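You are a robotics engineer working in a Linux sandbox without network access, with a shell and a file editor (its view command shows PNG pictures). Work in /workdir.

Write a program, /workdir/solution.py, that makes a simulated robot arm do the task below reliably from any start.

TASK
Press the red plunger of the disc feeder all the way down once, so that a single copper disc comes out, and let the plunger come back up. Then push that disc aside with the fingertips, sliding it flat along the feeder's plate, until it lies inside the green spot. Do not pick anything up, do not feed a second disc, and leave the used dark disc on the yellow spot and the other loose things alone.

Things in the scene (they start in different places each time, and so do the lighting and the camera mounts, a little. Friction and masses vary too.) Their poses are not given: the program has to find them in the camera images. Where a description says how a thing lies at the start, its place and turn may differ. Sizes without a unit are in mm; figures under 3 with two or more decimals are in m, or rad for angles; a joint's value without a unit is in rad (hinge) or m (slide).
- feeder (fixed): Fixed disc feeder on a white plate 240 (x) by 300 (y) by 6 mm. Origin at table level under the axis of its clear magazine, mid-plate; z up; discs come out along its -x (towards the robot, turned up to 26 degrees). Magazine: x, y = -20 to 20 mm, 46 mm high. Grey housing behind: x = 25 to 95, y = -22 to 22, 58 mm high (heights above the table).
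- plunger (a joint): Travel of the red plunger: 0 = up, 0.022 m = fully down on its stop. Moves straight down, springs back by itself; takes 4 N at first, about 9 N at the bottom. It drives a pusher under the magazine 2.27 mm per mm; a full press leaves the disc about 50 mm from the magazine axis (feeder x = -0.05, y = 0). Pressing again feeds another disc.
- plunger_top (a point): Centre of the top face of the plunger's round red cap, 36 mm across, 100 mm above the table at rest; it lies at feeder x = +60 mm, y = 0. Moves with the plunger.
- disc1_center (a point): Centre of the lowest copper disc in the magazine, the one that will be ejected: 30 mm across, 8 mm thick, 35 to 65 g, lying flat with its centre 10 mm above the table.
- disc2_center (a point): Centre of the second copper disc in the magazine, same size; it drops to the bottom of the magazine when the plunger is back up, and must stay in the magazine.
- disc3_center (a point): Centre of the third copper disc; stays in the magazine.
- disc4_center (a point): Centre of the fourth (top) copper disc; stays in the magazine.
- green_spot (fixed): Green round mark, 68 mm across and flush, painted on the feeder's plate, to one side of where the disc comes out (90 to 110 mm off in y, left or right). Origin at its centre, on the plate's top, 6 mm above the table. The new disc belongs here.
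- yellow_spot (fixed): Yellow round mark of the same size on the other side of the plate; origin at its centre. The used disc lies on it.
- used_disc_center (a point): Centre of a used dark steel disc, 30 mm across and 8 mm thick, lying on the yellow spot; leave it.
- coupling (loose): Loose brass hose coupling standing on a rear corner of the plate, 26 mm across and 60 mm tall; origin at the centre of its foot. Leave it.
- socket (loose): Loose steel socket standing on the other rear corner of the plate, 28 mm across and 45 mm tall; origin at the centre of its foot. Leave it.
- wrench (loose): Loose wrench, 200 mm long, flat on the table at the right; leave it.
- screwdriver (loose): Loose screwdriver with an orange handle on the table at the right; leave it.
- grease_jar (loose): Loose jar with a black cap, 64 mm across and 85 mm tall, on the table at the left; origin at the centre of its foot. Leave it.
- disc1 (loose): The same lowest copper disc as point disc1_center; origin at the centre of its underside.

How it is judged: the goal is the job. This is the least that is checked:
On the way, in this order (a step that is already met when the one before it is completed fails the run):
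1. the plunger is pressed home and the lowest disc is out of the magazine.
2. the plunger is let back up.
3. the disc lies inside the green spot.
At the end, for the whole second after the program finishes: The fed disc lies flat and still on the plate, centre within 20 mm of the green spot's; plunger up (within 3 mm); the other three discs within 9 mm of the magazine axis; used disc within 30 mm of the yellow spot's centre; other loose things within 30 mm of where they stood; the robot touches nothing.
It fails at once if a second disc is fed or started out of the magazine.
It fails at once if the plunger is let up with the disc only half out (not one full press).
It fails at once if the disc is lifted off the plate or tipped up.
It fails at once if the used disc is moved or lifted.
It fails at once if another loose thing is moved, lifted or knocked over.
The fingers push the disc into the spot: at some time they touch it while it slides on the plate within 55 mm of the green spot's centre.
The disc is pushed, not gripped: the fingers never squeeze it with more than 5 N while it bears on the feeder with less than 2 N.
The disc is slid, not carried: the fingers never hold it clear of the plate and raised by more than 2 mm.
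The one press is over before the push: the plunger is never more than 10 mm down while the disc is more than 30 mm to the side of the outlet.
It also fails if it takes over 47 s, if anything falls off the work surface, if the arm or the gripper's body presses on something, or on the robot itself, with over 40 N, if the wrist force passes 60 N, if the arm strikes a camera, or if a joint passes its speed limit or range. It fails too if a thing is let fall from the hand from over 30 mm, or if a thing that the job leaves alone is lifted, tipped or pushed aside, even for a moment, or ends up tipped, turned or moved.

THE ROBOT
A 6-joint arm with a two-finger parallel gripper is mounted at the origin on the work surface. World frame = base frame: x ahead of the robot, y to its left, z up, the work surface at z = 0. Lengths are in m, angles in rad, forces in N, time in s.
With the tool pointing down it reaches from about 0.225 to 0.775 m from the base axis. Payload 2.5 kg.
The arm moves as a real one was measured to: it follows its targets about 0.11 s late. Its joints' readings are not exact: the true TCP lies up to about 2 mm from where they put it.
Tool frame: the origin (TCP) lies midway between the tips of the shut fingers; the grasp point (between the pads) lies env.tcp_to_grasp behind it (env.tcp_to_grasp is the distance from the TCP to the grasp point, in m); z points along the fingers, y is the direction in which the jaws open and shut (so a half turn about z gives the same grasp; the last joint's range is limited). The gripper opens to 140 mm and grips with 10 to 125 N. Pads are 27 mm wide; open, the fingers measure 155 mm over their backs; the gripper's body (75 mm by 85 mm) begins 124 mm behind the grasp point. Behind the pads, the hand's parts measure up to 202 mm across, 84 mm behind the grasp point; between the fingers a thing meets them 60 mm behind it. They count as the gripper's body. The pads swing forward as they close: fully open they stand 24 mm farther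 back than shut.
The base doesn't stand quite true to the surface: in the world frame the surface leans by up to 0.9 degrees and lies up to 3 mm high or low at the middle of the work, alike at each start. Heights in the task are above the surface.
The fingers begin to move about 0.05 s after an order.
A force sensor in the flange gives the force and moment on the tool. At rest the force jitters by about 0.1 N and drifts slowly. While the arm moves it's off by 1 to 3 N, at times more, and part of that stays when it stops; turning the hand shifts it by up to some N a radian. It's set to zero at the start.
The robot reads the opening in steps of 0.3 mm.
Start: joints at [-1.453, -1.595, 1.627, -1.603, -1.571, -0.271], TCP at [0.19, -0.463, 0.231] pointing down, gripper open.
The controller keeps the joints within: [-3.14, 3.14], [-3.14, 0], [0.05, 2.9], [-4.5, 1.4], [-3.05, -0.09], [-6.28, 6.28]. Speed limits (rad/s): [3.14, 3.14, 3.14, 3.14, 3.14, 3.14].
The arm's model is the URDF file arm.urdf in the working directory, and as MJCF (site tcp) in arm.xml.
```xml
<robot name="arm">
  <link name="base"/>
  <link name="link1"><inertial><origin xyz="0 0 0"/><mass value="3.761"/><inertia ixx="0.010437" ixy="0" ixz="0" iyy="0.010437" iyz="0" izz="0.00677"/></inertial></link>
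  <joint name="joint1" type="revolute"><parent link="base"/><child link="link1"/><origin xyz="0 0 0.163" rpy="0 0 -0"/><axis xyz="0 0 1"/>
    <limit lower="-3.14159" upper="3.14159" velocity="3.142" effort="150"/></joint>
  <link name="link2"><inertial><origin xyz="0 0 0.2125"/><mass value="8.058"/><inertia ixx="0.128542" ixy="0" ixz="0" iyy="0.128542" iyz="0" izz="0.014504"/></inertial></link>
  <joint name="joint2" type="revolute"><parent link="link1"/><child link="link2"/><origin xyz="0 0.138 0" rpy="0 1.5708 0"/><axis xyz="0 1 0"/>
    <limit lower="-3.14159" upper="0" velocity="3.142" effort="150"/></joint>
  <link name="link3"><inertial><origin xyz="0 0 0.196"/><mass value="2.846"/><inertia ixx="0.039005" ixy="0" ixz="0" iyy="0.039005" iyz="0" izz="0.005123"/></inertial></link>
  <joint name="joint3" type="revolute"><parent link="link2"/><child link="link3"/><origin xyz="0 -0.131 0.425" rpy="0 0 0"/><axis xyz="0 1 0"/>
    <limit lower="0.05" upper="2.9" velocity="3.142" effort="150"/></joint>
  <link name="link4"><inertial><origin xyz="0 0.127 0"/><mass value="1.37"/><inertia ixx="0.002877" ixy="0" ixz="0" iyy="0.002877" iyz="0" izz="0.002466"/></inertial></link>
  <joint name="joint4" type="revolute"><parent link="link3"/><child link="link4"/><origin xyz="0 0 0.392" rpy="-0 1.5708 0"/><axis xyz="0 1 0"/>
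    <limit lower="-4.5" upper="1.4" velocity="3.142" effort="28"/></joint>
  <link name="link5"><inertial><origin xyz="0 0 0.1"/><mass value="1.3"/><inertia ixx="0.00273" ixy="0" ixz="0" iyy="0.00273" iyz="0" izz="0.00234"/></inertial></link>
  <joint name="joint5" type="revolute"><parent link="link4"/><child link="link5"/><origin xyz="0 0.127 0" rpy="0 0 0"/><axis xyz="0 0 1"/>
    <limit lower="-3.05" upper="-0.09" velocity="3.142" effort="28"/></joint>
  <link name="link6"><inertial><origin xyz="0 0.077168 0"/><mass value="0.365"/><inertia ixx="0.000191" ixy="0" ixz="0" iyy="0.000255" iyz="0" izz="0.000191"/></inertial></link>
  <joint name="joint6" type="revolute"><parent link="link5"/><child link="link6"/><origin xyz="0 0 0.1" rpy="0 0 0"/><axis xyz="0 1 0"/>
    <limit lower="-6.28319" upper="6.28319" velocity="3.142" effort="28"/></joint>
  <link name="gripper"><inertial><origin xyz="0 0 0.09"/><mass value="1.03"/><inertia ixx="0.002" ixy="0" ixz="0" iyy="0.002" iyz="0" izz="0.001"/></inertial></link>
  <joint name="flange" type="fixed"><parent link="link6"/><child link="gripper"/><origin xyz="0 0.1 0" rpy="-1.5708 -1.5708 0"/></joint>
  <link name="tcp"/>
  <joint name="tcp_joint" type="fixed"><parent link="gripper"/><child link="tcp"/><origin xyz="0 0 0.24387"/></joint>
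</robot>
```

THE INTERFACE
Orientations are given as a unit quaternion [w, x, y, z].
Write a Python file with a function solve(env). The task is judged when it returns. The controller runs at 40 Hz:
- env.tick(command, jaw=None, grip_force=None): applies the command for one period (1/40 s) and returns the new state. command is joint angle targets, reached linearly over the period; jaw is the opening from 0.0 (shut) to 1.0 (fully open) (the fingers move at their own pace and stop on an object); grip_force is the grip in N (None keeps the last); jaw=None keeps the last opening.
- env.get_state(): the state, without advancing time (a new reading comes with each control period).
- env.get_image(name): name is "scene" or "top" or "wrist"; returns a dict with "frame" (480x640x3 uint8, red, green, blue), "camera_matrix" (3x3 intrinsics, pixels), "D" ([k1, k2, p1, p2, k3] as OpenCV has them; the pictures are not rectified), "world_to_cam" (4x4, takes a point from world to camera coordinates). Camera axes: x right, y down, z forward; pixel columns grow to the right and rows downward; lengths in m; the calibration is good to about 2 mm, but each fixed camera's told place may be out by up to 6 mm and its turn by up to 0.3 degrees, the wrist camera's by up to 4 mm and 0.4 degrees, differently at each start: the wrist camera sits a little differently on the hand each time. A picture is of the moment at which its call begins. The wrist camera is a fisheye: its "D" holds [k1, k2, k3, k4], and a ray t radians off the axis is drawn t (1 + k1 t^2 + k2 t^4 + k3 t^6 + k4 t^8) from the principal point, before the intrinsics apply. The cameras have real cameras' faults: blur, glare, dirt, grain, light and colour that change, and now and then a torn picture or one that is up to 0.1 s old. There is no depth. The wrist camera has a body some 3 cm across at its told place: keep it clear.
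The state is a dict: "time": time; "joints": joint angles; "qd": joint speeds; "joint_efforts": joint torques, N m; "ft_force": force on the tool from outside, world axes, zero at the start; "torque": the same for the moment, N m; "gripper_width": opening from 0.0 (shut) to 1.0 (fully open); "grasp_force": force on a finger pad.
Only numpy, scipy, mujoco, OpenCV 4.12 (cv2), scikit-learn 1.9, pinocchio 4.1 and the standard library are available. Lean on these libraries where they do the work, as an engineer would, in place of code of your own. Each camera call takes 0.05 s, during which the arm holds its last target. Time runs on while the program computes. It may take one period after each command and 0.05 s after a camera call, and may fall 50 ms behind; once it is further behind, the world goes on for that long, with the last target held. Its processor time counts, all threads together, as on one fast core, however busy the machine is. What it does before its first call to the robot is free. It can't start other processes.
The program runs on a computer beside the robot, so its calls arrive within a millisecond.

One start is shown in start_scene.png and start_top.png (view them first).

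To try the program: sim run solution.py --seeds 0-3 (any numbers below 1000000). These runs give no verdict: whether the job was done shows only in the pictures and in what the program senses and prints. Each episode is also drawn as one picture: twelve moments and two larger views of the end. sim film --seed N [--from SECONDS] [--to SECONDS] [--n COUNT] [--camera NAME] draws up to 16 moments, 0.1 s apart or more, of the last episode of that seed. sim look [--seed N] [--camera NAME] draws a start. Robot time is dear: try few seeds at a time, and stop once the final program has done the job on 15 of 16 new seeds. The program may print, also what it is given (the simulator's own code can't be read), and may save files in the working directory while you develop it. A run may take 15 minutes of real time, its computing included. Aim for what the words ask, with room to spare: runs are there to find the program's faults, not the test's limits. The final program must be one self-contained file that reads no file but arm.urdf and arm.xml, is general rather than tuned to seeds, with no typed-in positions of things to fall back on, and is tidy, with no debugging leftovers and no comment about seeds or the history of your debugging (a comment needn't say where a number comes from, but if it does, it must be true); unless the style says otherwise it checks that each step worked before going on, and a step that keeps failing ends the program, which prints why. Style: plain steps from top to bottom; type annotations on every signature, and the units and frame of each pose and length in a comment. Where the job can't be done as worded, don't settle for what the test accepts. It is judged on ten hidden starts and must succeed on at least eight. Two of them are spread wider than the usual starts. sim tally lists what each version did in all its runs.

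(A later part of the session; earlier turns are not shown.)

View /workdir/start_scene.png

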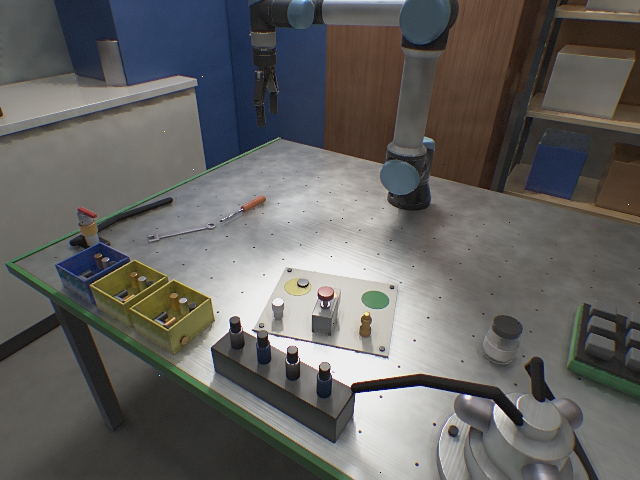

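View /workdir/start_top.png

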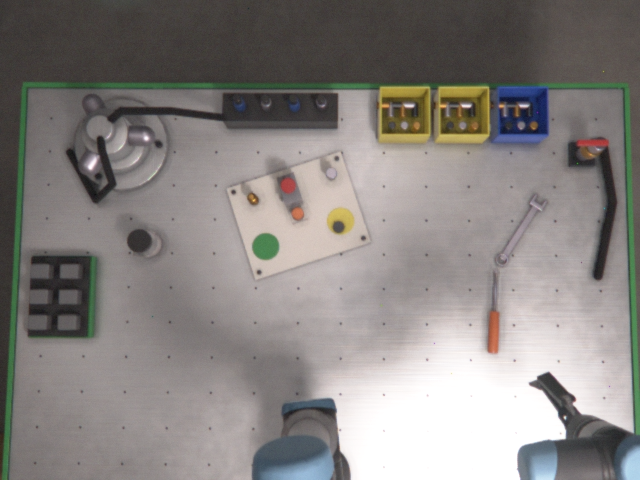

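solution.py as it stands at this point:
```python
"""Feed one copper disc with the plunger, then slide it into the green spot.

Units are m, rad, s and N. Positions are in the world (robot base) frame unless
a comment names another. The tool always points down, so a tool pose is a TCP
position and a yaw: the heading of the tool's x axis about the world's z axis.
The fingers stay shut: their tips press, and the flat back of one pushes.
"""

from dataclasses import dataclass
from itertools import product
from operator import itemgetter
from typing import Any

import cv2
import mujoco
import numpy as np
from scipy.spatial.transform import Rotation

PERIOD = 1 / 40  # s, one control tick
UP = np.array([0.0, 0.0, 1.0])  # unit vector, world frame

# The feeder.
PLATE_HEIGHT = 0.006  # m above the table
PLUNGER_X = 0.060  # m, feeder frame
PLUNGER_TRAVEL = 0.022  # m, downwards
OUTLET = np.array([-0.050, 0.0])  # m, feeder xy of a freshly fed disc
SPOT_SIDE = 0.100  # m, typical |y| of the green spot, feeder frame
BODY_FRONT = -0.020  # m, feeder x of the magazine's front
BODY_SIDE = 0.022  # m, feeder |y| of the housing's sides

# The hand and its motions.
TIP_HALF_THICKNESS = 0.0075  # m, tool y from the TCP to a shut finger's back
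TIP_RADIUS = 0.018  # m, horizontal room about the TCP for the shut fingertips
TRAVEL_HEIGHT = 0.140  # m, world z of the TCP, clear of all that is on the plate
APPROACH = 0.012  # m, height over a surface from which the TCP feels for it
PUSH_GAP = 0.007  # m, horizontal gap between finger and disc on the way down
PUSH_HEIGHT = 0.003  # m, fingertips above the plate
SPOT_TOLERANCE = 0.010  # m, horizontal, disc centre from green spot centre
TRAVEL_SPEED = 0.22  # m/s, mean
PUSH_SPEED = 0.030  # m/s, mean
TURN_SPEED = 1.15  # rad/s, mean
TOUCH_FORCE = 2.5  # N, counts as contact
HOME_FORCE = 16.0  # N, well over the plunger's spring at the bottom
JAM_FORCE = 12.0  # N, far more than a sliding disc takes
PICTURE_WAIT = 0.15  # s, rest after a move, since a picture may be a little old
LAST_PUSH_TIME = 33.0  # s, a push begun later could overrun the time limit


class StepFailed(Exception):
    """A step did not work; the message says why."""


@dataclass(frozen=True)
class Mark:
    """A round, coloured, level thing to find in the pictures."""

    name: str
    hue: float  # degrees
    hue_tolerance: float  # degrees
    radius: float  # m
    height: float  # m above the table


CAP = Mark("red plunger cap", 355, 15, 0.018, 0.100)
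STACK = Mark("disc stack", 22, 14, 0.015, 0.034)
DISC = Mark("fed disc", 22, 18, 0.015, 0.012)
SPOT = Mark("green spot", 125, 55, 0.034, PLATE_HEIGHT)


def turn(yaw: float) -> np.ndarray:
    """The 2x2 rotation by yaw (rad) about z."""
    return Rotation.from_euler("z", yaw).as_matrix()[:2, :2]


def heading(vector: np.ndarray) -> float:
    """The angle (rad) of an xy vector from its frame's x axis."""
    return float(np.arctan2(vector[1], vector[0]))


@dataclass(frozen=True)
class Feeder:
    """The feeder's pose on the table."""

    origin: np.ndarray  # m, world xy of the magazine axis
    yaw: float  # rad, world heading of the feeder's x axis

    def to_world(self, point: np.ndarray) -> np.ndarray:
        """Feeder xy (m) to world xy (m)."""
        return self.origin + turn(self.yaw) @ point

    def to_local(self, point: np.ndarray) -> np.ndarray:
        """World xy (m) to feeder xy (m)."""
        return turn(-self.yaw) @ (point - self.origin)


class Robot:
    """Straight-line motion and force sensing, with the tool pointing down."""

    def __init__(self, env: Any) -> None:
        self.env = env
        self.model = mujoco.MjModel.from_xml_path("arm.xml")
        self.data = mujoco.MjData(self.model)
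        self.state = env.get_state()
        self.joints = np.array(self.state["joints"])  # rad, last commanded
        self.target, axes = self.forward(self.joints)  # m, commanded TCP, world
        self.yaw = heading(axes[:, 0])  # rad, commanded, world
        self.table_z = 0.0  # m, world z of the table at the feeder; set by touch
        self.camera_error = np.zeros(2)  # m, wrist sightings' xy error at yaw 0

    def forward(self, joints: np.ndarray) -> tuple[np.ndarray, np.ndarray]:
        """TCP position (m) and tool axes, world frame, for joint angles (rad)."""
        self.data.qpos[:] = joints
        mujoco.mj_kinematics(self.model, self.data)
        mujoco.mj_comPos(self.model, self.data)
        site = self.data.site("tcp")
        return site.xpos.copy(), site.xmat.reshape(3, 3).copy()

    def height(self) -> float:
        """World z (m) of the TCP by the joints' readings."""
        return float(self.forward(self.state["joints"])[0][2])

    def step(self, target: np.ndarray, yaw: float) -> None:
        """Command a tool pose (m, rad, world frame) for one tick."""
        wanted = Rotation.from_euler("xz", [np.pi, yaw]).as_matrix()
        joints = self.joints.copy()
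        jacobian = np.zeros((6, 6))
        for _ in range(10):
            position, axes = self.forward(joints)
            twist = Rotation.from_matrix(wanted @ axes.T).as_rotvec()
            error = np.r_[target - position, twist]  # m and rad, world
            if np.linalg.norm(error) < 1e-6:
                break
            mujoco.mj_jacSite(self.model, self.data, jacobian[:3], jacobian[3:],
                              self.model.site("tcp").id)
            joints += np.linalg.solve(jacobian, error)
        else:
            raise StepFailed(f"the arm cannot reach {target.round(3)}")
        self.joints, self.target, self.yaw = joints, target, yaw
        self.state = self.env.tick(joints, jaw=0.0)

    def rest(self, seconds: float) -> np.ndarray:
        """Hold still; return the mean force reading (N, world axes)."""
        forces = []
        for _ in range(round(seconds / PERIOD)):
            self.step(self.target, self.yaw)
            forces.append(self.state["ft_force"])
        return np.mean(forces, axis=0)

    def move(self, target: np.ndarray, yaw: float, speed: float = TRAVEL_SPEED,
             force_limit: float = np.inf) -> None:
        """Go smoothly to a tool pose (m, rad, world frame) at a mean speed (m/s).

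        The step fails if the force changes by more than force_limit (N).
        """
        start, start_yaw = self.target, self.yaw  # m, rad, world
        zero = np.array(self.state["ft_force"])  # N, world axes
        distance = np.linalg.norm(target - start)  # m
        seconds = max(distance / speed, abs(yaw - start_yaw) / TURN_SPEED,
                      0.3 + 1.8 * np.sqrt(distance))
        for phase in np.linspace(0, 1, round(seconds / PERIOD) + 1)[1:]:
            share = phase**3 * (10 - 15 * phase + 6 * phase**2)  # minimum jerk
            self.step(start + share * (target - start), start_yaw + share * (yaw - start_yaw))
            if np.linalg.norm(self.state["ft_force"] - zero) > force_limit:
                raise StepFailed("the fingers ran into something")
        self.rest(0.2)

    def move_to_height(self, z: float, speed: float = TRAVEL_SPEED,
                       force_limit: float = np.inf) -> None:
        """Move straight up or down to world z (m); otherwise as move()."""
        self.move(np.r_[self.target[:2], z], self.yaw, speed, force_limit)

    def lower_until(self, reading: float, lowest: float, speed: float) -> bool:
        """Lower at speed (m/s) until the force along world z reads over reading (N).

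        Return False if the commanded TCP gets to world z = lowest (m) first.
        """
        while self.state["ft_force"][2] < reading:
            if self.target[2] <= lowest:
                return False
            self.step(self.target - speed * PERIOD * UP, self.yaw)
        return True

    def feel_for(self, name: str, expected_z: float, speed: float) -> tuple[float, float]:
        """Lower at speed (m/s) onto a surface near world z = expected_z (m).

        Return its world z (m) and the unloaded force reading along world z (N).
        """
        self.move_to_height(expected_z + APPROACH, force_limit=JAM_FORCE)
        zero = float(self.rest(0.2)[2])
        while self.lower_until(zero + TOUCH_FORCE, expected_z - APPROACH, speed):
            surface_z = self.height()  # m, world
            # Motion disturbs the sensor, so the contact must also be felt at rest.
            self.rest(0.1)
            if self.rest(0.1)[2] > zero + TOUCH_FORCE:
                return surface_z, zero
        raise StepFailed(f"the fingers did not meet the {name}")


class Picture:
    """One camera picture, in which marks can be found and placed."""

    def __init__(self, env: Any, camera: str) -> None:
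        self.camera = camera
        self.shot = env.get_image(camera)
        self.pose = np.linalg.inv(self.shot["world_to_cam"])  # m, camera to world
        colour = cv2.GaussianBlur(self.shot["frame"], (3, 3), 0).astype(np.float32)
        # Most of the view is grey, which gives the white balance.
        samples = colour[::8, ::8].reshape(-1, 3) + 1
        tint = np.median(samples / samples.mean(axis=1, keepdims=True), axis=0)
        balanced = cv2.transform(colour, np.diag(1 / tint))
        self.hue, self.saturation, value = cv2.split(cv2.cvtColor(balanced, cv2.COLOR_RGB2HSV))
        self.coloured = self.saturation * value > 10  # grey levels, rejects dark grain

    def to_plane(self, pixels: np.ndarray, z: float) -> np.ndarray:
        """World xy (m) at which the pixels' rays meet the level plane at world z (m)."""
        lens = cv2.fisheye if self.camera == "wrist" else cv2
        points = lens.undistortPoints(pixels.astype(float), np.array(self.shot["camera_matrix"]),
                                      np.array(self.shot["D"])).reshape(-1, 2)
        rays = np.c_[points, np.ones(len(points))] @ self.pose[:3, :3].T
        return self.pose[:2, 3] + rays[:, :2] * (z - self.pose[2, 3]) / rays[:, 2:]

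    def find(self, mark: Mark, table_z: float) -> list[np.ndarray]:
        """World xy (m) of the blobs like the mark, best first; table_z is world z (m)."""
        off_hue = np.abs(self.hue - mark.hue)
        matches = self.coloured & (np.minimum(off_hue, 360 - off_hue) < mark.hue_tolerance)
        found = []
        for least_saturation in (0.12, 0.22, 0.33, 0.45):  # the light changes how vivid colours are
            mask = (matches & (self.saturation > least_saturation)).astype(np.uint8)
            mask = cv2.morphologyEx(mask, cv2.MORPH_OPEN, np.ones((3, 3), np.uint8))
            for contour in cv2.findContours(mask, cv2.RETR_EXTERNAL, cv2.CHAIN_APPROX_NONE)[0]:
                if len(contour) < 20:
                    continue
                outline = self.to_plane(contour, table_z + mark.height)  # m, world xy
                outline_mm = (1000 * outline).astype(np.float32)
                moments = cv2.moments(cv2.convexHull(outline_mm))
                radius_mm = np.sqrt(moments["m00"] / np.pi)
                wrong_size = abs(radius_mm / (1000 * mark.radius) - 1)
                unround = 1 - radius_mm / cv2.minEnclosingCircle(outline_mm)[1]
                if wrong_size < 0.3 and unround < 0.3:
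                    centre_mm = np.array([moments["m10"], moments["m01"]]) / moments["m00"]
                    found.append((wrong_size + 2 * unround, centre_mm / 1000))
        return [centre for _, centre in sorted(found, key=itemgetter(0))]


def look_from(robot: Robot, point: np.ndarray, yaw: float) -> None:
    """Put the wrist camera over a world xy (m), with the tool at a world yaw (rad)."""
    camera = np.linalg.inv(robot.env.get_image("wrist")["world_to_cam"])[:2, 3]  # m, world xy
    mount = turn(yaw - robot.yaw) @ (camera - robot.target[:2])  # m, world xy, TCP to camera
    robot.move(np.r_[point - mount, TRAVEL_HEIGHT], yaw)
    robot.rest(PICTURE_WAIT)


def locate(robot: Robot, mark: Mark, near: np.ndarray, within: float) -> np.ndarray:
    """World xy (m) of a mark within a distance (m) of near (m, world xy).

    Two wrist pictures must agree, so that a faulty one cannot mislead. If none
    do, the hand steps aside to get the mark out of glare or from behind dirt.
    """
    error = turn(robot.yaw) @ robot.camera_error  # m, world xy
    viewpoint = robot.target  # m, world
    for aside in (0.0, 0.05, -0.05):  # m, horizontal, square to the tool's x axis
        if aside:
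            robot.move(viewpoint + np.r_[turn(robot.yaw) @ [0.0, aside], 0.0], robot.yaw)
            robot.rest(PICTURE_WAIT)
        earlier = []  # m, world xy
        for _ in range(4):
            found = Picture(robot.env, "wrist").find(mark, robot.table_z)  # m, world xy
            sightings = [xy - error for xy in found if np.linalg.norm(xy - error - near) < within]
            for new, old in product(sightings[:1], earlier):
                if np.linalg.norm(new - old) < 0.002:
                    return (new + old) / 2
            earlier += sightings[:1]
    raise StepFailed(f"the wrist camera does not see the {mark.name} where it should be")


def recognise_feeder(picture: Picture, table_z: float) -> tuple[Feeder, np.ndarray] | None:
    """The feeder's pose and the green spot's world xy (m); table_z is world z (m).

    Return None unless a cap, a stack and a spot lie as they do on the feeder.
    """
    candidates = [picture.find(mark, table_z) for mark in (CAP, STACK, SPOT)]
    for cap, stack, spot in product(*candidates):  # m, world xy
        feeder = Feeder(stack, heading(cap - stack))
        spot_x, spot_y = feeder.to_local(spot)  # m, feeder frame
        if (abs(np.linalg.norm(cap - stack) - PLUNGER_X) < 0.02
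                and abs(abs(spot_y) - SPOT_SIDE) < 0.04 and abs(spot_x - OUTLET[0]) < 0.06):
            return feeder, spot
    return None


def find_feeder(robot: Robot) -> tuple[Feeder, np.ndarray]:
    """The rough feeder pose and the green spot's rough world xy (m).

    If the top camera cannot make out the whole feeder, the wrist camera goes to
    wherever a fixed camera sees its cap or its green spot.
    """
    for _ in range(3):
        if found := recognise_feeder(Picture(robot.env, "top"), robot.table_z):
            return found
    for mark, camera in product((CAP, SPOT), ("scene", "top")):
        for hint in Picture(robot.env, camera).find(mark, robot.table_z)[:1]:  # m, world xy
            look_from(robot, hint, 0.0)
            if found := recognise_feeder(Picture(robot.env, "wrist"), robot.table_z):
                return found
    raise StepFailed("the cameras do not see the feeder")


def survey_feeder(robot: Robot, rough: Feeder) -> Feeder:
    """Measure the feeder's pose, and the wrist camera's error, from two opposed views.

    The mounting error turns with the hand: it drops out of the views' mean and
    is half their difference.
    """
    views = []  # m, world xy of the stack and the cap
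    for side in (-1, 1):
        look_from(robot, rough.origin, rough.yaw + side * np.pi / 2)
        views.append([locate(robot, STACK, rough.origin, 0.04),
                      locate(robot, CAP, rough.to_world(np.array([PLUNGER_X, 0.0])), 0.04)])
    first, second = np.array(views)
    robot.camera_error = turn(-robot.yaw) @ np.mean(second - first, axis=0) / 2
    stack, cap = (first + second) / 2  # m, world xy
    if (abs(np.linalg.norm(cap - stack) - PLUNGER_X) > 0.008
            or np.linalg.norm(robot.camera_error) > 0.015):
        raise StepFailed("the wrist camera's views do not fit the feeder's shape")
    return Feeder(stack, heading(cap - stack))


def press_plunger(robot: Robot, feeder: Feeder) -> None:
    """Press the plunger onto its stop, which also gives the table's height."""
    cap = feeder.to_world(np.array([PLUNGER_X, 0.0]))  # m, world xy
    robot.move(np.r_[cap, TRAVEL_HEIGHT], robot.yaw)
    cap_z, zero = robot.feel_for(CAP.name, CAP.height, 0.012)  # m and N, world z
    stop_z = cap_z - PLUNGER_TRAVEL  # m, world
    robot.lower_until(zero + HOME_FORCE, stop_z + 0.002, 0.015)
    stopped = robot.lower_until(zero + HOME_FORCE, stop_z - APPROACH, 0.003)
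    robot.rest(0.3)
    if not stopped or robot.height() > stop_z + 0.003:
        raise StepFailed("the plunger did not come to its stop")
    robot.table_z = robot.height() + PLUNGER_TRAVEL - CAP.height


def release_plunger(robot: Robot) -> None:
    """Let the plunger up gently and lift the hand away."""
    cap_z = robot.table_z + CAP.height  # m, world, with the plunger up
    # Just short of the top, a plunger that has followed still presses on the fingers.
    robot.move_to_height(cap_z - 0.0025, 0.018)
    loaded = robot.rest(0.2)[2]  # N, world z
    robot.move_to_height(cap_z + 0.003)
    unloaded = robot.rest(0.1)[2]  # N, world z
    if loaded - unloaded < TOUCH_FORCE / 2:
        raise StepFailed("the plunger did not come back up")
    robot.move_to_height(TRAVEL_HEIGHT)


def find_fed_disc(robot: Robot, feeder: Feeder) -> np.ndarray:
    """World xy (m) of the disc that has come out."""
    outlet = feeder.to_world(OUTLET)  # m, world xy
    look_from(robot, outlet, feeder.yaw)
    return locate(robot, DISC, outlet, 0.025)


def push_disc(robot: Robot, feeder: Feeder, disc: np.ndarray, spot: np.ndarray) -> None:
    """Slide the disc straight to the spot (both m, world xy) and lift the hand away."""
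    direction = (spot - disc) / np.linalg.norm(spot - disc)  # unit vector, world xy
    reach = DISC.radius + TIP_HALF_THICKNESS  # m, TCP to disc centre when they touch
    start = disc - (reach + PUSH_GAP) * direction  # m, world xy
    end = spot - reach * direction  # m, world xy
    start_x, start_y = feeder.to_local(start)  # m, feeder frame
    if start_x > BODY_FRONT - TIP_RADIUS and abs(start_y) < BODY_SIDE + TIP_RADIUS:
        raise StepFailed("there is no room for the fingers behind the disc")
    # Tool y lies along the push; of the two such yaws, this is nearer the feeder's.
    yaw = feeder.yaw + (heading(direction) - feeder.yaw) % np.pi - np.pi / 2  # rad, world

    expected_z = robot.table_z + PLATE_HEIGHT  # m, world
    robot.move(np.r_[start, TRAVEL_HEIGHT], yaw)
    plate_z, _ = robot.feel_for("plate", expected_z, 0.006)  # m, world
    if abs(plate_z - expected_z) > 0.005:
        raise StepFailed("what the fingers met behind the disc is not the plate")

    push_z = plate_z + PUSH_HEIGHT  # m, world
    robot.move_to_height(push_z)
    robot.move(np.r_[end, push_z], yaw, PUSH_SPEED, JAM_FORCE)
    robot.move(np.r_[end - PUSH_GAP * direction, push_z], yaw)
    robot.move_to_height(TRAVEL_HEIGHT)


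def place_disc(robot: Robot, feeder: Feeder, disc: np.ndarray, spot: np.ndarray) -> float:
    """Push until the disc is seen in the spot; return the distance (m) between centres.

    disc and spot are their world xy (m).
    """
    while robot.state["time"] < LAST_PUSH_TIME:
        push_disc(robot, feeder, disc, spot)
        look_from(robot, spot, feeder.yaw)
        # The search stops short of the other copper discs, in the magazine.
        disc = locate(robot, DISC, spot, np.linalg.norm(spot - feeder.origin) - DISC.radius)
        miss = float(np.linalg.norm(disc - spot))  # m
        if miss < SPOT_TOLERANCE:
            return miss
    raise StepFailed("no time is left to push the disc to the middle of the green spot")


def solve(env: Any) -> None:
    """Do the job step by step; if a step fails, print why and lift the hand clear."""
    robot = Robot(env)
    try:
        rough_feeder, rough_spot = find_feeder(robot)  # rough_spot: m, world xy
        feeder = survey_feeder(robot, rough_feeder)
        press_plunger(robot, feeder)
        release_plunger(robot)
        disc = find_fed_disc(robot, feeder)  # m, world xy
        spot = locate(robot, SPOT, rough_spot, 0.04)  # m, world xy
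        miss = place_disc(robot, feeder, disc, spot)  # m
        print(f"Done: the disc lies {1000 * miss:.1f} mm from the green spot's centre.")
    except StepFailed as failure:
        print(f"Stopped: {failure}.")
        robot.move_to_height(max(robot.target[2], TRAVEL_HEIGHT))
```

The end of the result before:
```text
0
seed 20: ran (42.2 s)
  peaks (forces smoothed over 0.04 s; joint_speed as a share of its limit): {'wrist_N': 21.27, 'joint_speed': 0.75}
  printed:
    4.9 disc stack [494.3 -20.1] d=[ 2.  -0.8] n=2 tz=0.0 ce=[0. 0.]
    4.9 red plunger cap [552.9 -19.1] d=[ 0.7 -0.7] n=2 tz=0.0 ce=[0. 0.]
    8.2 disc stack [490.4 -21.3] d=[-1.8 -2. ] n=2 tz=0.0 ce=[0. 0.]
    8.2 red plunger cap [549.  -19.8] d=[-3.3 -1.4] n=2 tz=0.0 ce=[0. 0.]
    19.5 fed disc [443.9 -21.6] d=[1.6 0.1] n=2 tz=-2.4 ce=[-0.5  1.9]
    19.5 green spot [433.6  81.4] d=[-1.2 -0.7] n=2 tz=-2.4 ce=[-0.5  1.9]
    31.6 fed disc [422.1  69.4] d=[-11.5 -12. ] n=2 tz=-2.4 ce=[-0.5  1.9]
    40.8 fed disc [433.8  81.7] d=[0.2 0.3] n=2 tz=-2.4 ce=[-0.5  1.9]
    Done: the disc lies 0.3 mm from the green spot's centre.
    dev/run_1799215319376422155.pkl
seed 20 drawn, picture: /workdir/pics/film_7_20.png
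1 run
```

```bash
cd /workdir; python3 - <<'E'
s=open('solution.py').read()
s=s.replace("""            look_from(robot, hint, 0.0)
""","""            if np.linalg.norm(hint) > ARM_REACH:
                continue
            look_from(robot, hint, 0.0)
""").replace("TIP_HALF_THICKNESS = ","ARM_REACH = 0.775  # m, horizontal, from the base axis\nTIP_HALF_THICKNESS = ")
open('solution.py','w').write(s)
E
sed -n '215,$p' solution.py; sim run solution.py --seeds 1000-1007
```

```text
    def to_plane(self, pixels: np.ndarray, z: float) -> np.ndarray:
        """World xy (m) at which the pixels' rays meet the level plane at world z (m)."""
        lens = cv2.fisheye if self.camera == "wrist" else cv2
        points = lens.undistortPoints(pixels.astype(float), np.array(self.shot["camera_matrix"]),
                                      np.array(self.shot["D"])).reshape(-1, 2)
        rays = np.c_[points, np.ones(len(points))] @ self.pose[:3, :3].T
        return self.pose[:2, 3] + rays[:, :2] * (z - self.pose[2, 3]) / rays[:, 2:]

    def find(self, mark: Mark, table_z: float) -> list[np.ndarray]:
        """World xy (m) of the blobs like the mark, best first; table_z is world z (m)."""
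        off_hue = np.abs(self.hue - mark.hue)
        matches = self.coloured & (np.minimum(off_hue, 360 - off_hue) < mark.hue_tolerance)
        found = []
        for least_saturation in (0.12, 0.22, 0.33, 0.45):  # the light changes how vivid colours are
            mask = (matches & (self.saturation > least_saturation)).astype(np.uint8)
            mask = cv2.morphologyEx(mask, cv2.MORPH_OPEN, np.ones((3, 3), np.uint8))
            for contour in cv2.findContours(mask, cv2.RETR_EXTERNAL, cv2.CHAIN_APPROX_NONE)[0]:
                if len(contour) < 20:
                    continue
                outline = self.to_plane(contour, table_z + mark.height)  # m, world xy
                outline_mm = (1000 * outline).astype(np.float32)
                moments = cv2.moments(cv2.convexHull(outline_mm))
                radius_mm = np.sqrt(moments["m00"] / np.pi)
                wrong_size = abs(radius_mm / (1000 * mark.radius) - 1)
                unround = 1 - radius_mm / cv2.minEnclosingCircle(outline_mm)[1]
                if wrong_size < 0.3 and unround < 0.3:
                    centre_mm = np.array([moments["m10"], moments["m01"]]) / moments["m00"]
                    found.append((wrong_size + 2 * unround, centre_mm / 1000))
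        return [centre for _, centre in sorted(found, key=itemgetter(0))]


def look_from(robot: Robot, point: np.ndarray, yaw: float) -> None:
    """Put the wrist camera over a world xy (m), with the tool at a world yaw (rad)."""
    camera = np.linalg.inv(robot.env.get_image("wrist")["world_to_cam"])[:2, 3]  # m, world xy
    mount = turn(yaw - robot.yaw) @ (camera - robot.target[:2])  # m, world xy, TCP to camera
    robot.move(np.r_[point - mount, TRAVEL_HEIGHT], yaw)
    robot.rest(PICTURE_WAIT)


def locate(robot: Robot, mark: Mark, near: np.ndarray, within: float) -> np.ndarray:
    """World xy (m) of a mark within a distance (m) of near (m, world xy).

    Two wrist pictures must agree, so that a faulty one cannot mislead. If none
    do, the hand steps aside to get the mark out of glare or from behind dirt.
    """
    error = turn(robot.yaw) @ robot.camera_error  # m, world xy
    viewpoint = robot.target  # m, world
    for aside in (0.0, 0.05, -0.05):  # m, horizontal, square to the tool's x axis
        if aside:
            robot.move(viewpoint + np.r_[turn(robot.yaw) @ [0.0, aside], 0.0], robot.yaw)
            robot.rest(PICTURE_WAIT)
        earlier = []  # m, world xy
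        for _ in range(4):
            found = Picture(robot.env, "wrist").find(mark, robot.table_z)  # m, world xy
            sightings = [xy - error for xy in found if np.linalg.norm(xy - error - near) < within]
            for new, old in product(sightings[:1], earlier):
                if np.linalg.norm(new - old) < 0.002:
                    return (new + old) / 2
            earlier += sightings[:1]
    raise StepFailed(f"the wrist camera does not see the {mark.name} where it should be")


def recognise_feeder(picture: Picture, table_z: float) -> tuple[Feeder, np.ndarray] | None:
    """The feeder's pose and the green spot's world xy (m); table_z is world z (m).

    Return None unless a cap, a stack and a spot lie as they do on the feeder.
    """
    candidates = [picture.find(mark, table_z) for mark in (CAP, STACK, SPOT)]
    for cap, stack, spot in product(*candidates):  # m, world xy
        feeder = Feeder(stack, heading(cap - stack))
        spot_x, spot_y = feeder.to_local(spot)  # m, feeder frame
        if (abs(np.linalg.norm(cap - stack) - PLUNGER_X) < 0.02
                and abs(abs(spot_y) - SPOT_SIDE) < 0.04 and abs(spot_x - OUTLET[0]) < 0.06):
            return feeder, spot
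    return None


def find_feeder(robot: Robot) -> tuple[Feeder, np.ndarray]:
    """The rough feeder pose and the green spot's rough world xy (m).

    If the top camera cannot make out the whole feeder, the wrist camera goes to
    wherever a fixed camera sees its cap or its green spot.
    """
    for _ in range(3):
        if found := recognise_feeder(Picture(robot.env, "top"), robot.table_z):
            return found
    for mark, camera in product((CAP, SPOT), ("scene", "top")):
        for hint in Picture(robot.env, camera).find(mark, robot.table_z)[:1]:  # m, world xy
            if np.linalg.norm(hint) > ARM_REACH:
                continue
            look_from(robot, hint, 0.0)
            if found := recognise_feeder(Picture(robot.env, "wrist"), robot.table_z):
                return found
    raise StepFailed("the cameras do not see the feeder")


def survey_feeder(robot: Robot, rough: Feeder) -> Feeder:
    """Measure the feeder's pose, and the wrist camera's error, from two opposed views.

    The mounting error turns with the hand: it drops out of the views' mean and
    is half their difference.
    """
    views = []  # m, world xy of the stack and the cap
    for side in (-1, 1):
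        look_from(robot, rough.origin, rough.yaw + side * np.pi / 2)
        views.append([locate(robot, STACK, rough.origin, 0.04),
                      locate(robot, CAP, rough.to_world(np.array([PLUNGER_X, 0.0])), 0.04)])
    first, second = np.array(views)
    robot.camera_error = turn(-robot.yaw) @ np.mean(second - first, axis=0) / 2
    stack, cap = (first + second) / 2  # m, world xy
    if (abs(np.linalg.norm(cap - stack) - PLUNGER_X) > 0.008
            or np.linalg.norm(robot.camera_error) > 0.015):
        raise StepFailed("the wrist camera's views do not fit the feeder's shape")
    return Feeder(stack, heading(cap - stack))


def press_plunger(robot: Robot, feeder: Feeder) -> None:
    """Press the plunger onto its stop, which also gives the table's height."""
    cap = feeder.to_world(np.array([PLUNGER_X, 0.0]))  # m, world xy
    robot.move(np.r_[cap, TRAVEL_HEIGHT], robot.yaw)
    cap_z, zero = robot.feel_for(CAP.name, CAP.height, 0.012)  # m and N, world z
    stop_z = cap_z - PLUNGER_TRAVEL  # m, world
    robot.lower_until(zero + HOME_FORCE, stop_z + 0.002, 0.015)
    stopped = robot.lower_until(zero + HOME_FORCE, stop_z - APPROACH, 0.003)
    robot.rest(0.3)
    if not stopped or robot.height() > stop_z + 0.003:
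        raise StepFailed("the plunger did not come to its stop")
    robot.table_z = robot.height() + PLUNGER_TRAVEL - CAP.height


def release_plunger(robot: Robot) -> None:
    """Let the plunger up gently and lift the hand away."""
    cap_z = robot.table_z + CAP.height  # m, world, with the plunger up
    # Just short of the top, a plunger that has followed still presses on the fingers.
    robot.move_to_height(cap_z - 0.0025, 0.018)
    loaded = robot.rest(0.2)[2]  # N, world z
    robot.move_to_height(cap_z + 0.003)
    unloaded = robot.rest(0.1)[2]  # N, world z
    if loaded - unloaded < TOUCH_FORCE / 2:
        raise StepFailed("the plunger did not come back up")
    robot.move_to_height(TRAVEL_HEIGHT)


def find_fed_disc(robot: Robot, feeder: Feeder) -> np.ndarray:
    """World xy (m) of the disc that has come out."""
    outlet = feeder.to_world(OUTLET)  # m, world xy
    look_from(robot, outlet, feeder.yaw)
    return locate(robot, DISC, outlet, 0.025)


def push_disc(robot: Robot, feeder: Feeder, disc: np.ndarray, spot: np.ndarray) -> None:
    """Slide the disc straight to the spot (both m, world xy) and lift the hand away."""
    direction = (spot - disc) / np.linalg.norm(spot - disc)  # unit vector, world xy
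    reach = DISC.radius + TIP_HALF_THICKNESS  # m, TCP to disc centre when they touch
    start = disc - (reach + PUSH_GAP) * direction  # m, world xy
    end = spot - reach * direction  # m, world xy
    start_x, start_y = feeder.to_local(start)  # m, feeder frame
    if start_x > BODY_FRONT - TIP_RADIUS and abs(start_y) < BODY_SIDE + TIP_RADIUS:
        raise StepFailed("there is no room for the fingers behind the disc")
    # Tool y lies along the push; of the two such yaws, this is nearer the feeder's.
    yaw = feeder.yaw + (heading(direction) - feeder.yaw) % np.pi - np.pi / 2  # rad, world

    expected_z = robot.table_z + PLATE_HEIGHT  # m, world
    robot.move(np.r_[start, TRAVEL_HEIGHT], yaw)
    plate_z, _ = robot.feel_for("plate", expected_z, 0.006)  # m, world
    if abs(plate_z - expected_z) > 0.005:
        raise StepFailed("what the fingers met behind the disc is not the plate")

    push_z = plate_z + PUSH_HEIGHT  # m, world
    robot.move_to_height(push_z)
    robot.move(np.r_[end, push_z], yaw, PUSH_SPEED, JAM_FORCE)
    robot.move(np.r_[end - PUSH_GAP * direction, push_z], yaw)
    robot.move_to_height(TRAVEL_HEIGHT)


def place_disc(robot: Robot, feeder: Feeder, disc: np.ndarray, spot: np.ndarray) -> float:
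    """Push until the disc is seen in the spot; return the distance (m) between centres.

    disc and spot are their world xy (m).
    """
    while robot.state["time"] < LAST_PUSH_TIME:
        push_disc(robot, feeder, disc, spot)
        look_from(robot, spot, feeder.yaw)
        # The search stops short of the other copper discs, in the magazine.
        disc = locate(robot, DISC, spot, np.linalg.norm(spot - feeder.origin) - DISC.radius)
        miss = float(np.linalg.norm(disc - spot))  # m
        if miss < SPOT_TOLERANCE:
            return miss
    raise StepFailed("no time is left to push the disc to the middle of the green spot")


def solve(env: Any) -> None:
    """Do the job step by step; if a step fails, print why and lift the hand clear."""
    robot = Robot(env)
    try:
        rough_feeder, rough_spot = find_feeder(robot)  # rough_spot: m, world xy
        feeder = survey_feeder(robot, rough_feeder)
        press_plunger(robot, feeder)
        release_plunger(robot)
        disc = find_fed_disc(robot, feeder)  # m, world xy
        spot = locate(robot, SPOT, rough_spot, 0.04)  # m, world xy
        miss = place_disc(robot, feeder, disc, spot)  # m
        print(f"Done: the disc lies {1000 * miss:.1f} mm from the green spot's centre.")
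    except StepFailed as failure:
        print(f"Stopped: {failure}.")
        robot.move_to_height(max(robot.target[2], TRAVEL_HEIGHT))
seed 1000: ran (32.14 s, 0.12 s of it while the program computed)
  peaks (forces smoothed over 0.04 s; joint_speed as a share of its limit): {'wrist_N': 18.7, 'joint_speed': 0.73}
  printed:
    Done: the disc lies 0.4 mm from the green spot's centre.
seed 1001: ran (32.22 s)
  peaks (forces smoothed over 0.04 s; joint_speed as a share of its limit): {'wrist_N': 18.99, 'joint_speed': 0.73}
  printed:
    Done: the disc lies 0.3 mm from the green spot's centre.
seed 1002: ran (31.71 s, 0.06 s of it while the program computed)
  peaks (forces smoothed over 0.04 s; joint_speed as a share of its limit): {'wrist_N': 19.67, 'joint_speed': 0.74}
  printed:
    Done: the disc lies 0.1 mm from the green spot's centre.
seed 1003: ran (32.42 s, 0.09 s of it while the program computed)
  peaks (forces smoothed over 0.04 s; joint_speed as a share of its limit): {'wrist_N': 19.05, 'joint_speed': 0.73}
  printed:
    Done: the disc lies 0.4 mm from the green spot's centre.
seed 1004: ran (31.77 s)
  peaks (forces smoothed over 0.04 s; joint_speed as a share of its limit): {'wrist_N': 19.23, 'joint_speed': 0.73}
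  printed:
    Done: the disc lies 0.1 mm from the green spot's centre.
seed 1005: ran (31.87 s, 0.15 s of it while the program computed)
  peaks (forces smoothed over 0.04 s; joint_speed as a share of its limit): {'wrist_N': 20.16, 'joint_speed': 0.74}
  printed:
    Done: the disc lies 0.4 mm from the green spot's centre.
seed 1006: ran (31.67 s)
  peaks (forces smoothed over 0.04 s; joint_speed as a share of its limit): {'wrist_N': 18.81, 'joint_speed': 0.74}
  printed:
    Done: the disc lies 0.2 mm from the green spot's centre.
seed 1007: ran (31.9 s)
  peaks (forces smoothed over 0.04 s; joint_speed as a share of its limit): {'wrist_N': 18.28, 'joint_speed': 0.73}
  printed:
    Done: the disc lies 0.4 mm from the green spot's centre.
seed 1000 drawn, picture: /workdir/pics/film_15_1000.png
seed 1001 drawn, picture: /workdir/pics/film_15_1001.png
seed 1002 drawn, picture: /workdir/pics/film_15_1002.png
seed 1003 drawn, picture: /workdir/pics/film_15_1003.png
seed 1004 drawn, picture: /workdir/pics/film_15_1004.png
seed 1005 drawn, picture: /workdir/pics/film_15_1005.png
seed 1006 drawn, picture: /workdir/pics/film_15_1006.png
seed 1007 drawn, picture: /workdir/pics/film_15_1007.png
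8 run
```

```bash
cd /workdir; sim run solution.py --seeds 1008-1015 | grep -v -e drawn -e printed:; sim tally
python3 - <<'E'
import cv2,glob,numpy as np,subprocess
T=[]
for s in range(1000,1016):
    f=cv2.imread(glob.glob(f'pics/film_*_{s}.png')[0])
    p=subprocess.check_output(f'sim look --seed {s} --camera top',shell=True,text=True).split()[-1]
    a=cv2.resize(cv2.imread(p)[110:350,170:450],(280,240))
    b=f[675+50:675+290,150:450]
    t=np.hstack([a,b]); cv2.putText(t,str(s),(4,18),0,.6,(0,255,255),2); T.append(t)
for k in (0,1): cv2.imwrite(f'dev/end{k}.png',cv2.resize(np.vstack([np.hstack(T[i:i+2]) for i in range(8*k,8*k+8,2)]),None,fx=1.5,fy=1.5))
E
```

View /workdir/dev/end0.png

View /workdir/dev/end1.png

```text
seed 1008: ran (32.1 s)
  peaks (forces smoothed over 0.04 s; joint_speed as a share of its limit): {'wrist_N': 19.22, 'joint_speed': 0.74}
    Done: the disc lies 0.6 mm from the green spot's centre.
seed 1009: ran (31.67 s)
  peaks (forces smoothed over 0.04 s; joint_speed as a share of its limit): {'wrist_N': 18.27, 'joint_speed': 0.74}
    Done: the disc lies 0.5 mm from the green spot's centre.
seed 1010: ran (32.05 s)
  peaks (forces smoothed over 0.04 s; joint_speed as a share of its limit): {'wrist_N': 19.0, 'joint_speed': 0.73}
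    Done: the disc lies 0.2 mm from the green spot's centre.
seed 1011: ran (31.6 s)
  peaks (forces smoothed over 0.04 s; joint_speed as a share of its limit): {'wrist_N': 18.67, 'joint_speed': 0.74}
    Done: the disc lies 0.1 mm from the green spot's centre.
seed 1012: ran (32.6 s, 0.1 s of it while the program computed)
  peaks (forces smoothed over 0.04 s; joint_speed as a share of its limit): {'wrist_N': 18.52, 'joint_speed': 0.73}
    Done: the disc lies 0.5 mm from the green spot's centre.
seed 1013: ran (31.7 s)
  peaks (forces smoothed over 0.04 s; joint_speed as a share of its limit): {'wrist_N': 19.31, 'joint_speed': 0.73}
    Done: the disc lies 0.8 mm from the green spot's centre.
seed 1014: ran (31.92 s, 0.22 s of it while the program computed)
  peaks (forces smoothed over 0.04 s; joint_speed as a share of its limit): {'wrist_N': 20.3, 'joint_speed': 0.74}
    Done: the disc lies 0.5 mm from the green spot's centre.
seed 1015: ran (31.57 s, 0.09 s of it while the program computed)
  peaks (forces smoothed over 0.04 s; joint_speed as a share of its limit): {'wrist_N': 19.29, 'joint_speed': 0.74}
    Done: the disc lies 0.2 mm from the green spot's centre.
8 run
version 1, dev/probe.py: 1 runs, on seeds 1; peak wrist force 1 N, highest fall 0 mm, largest shift of a thing to be left alone 0 mm
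version 2, dev/rec.py: 1 runs, on seeds 1; peak wrist force 19 N, highest fall 0 mm, largest shift of a thing to be left alone 0 mm
version 3, dev/rec.py: 4 runs, on seeds 11-12,17,23; peak wrist force 21 N, highest fall 0 mm, largest shift of a thing to be left alone 0 mm
version 4, dev/fault.py: 1 runs, on seeds 20; peak wrist force 21 N, highest fall 0 mm, largest shift of a thing to be left alone 0 mm
version 5, solution.py as it stands: 16 runs, on seeds 1000-1015; peak wrist force 20 N, highest fall 0 mm, largest shift of a thing to be left alone 0 mm
```

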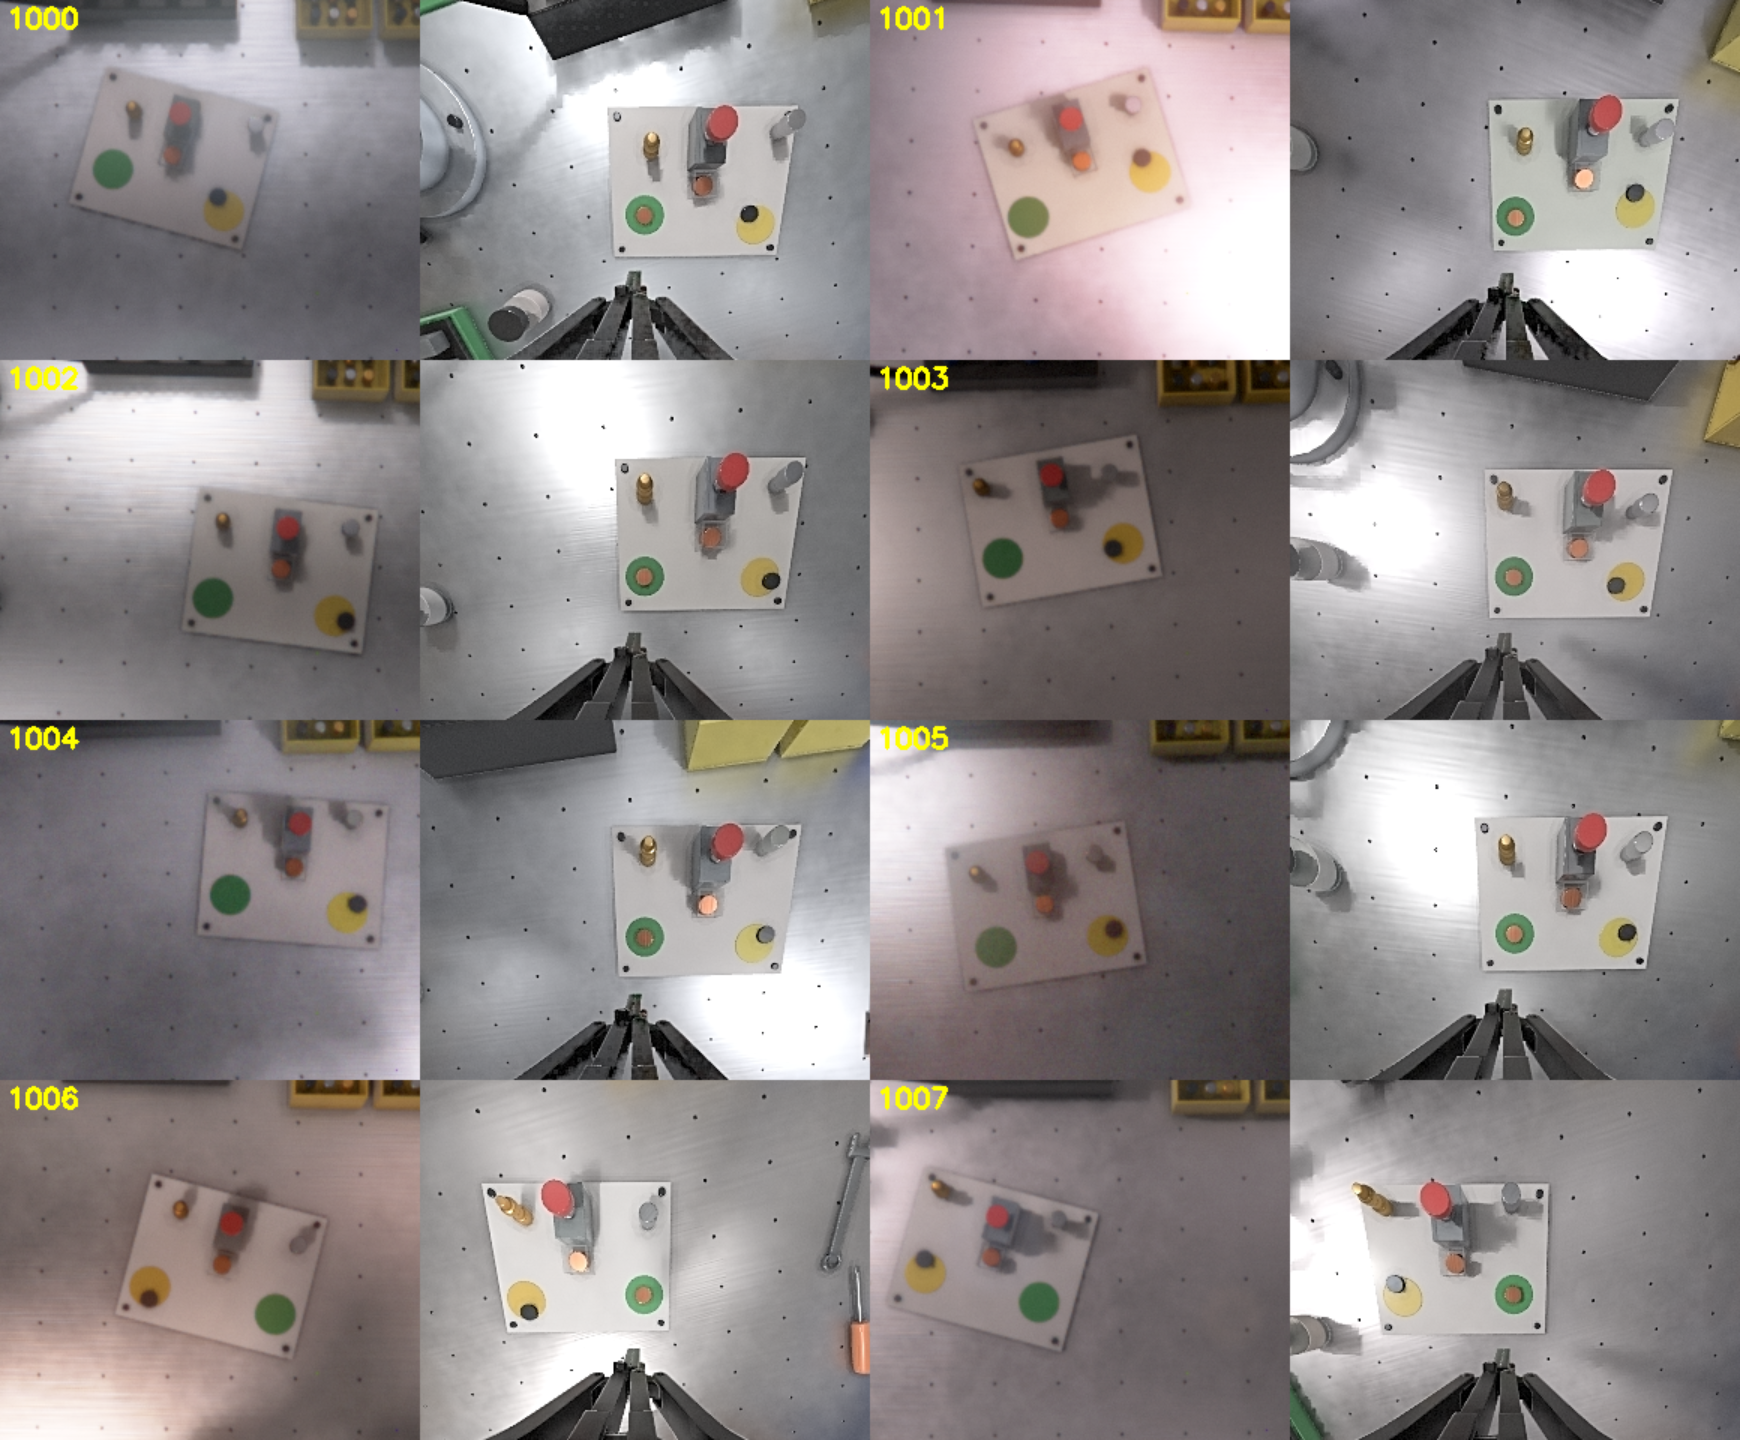

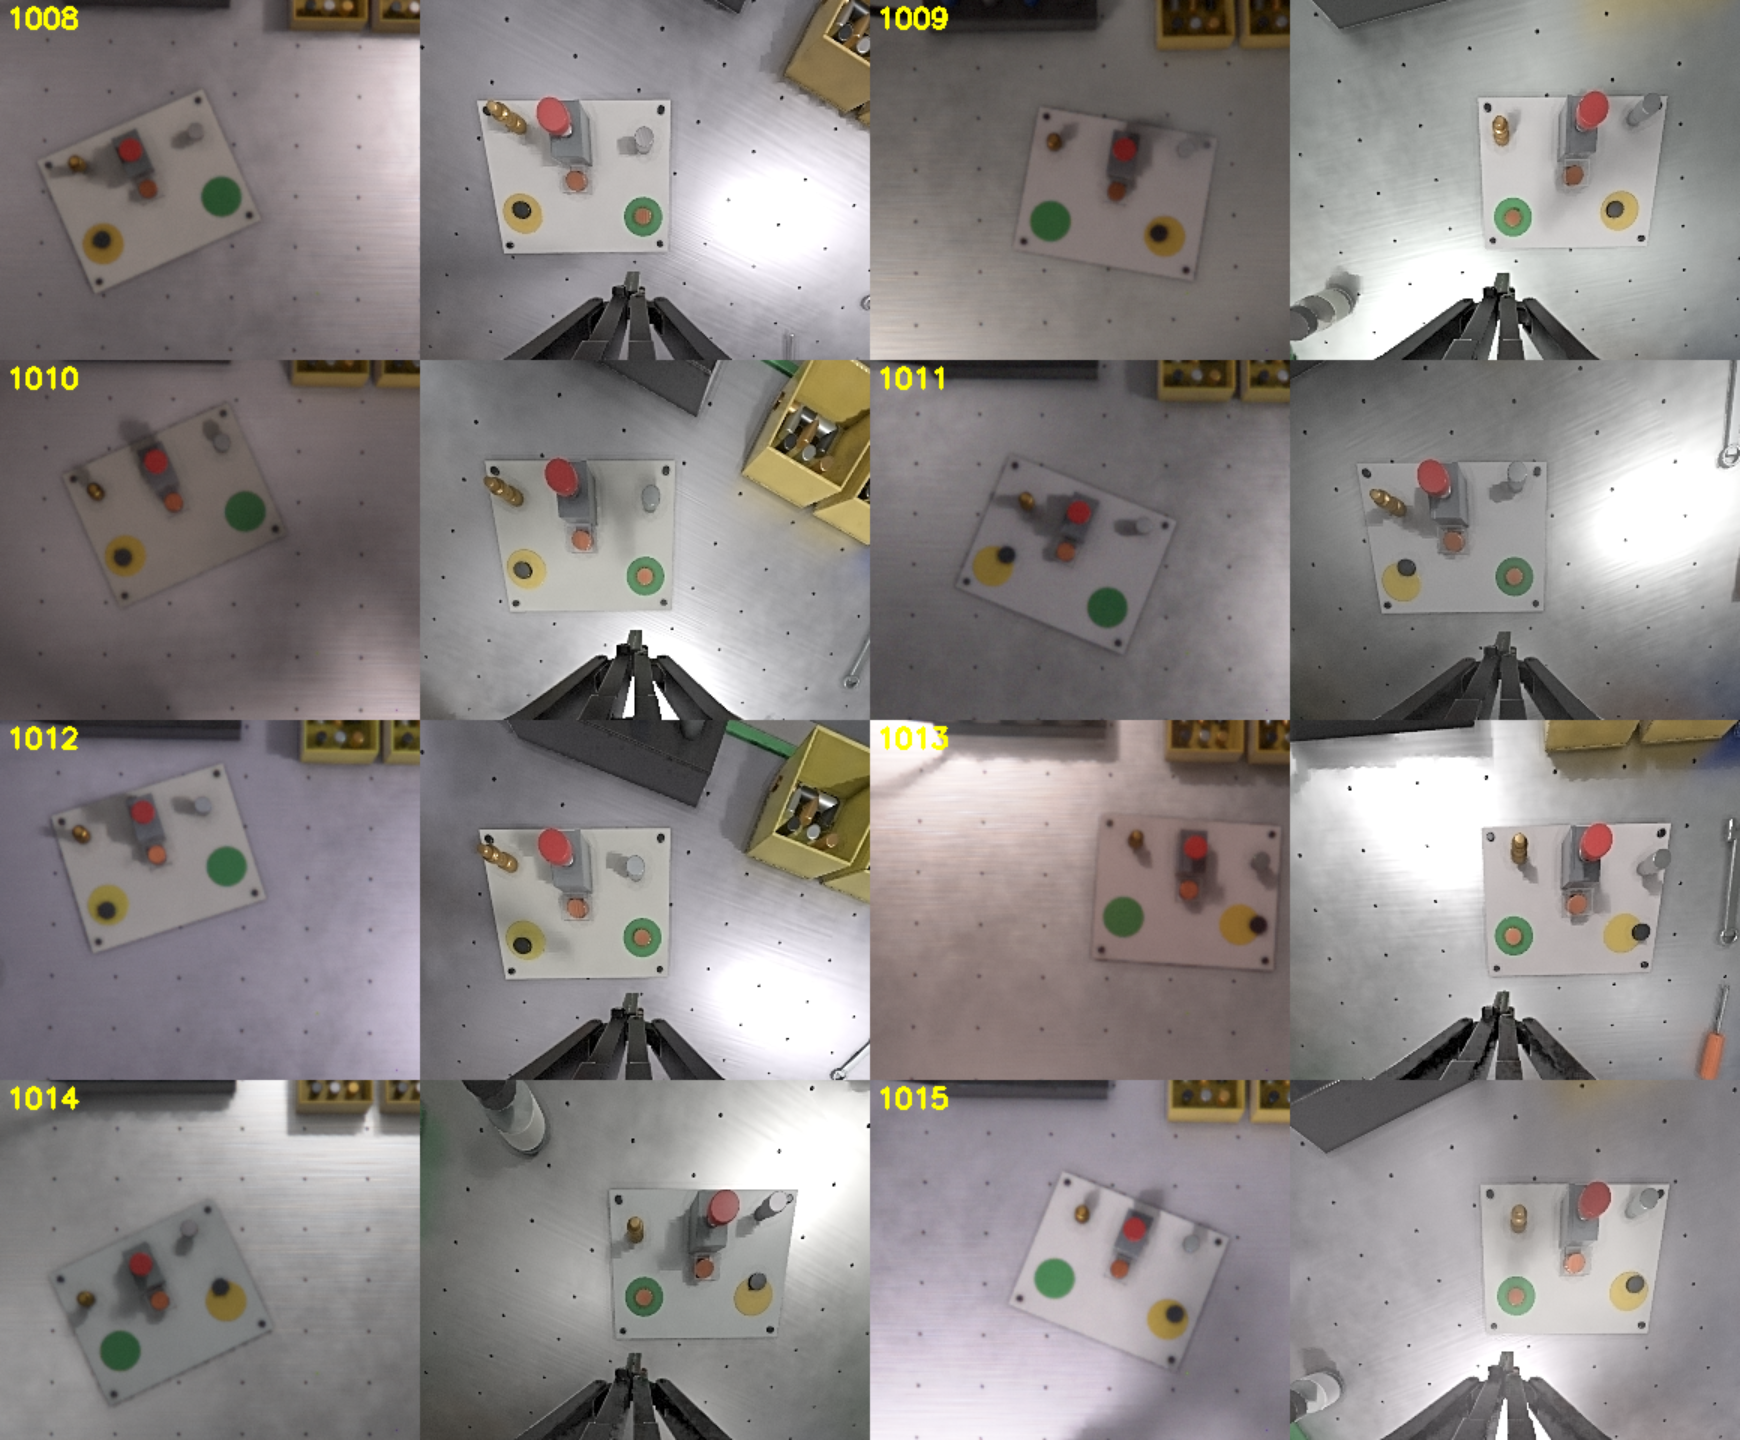

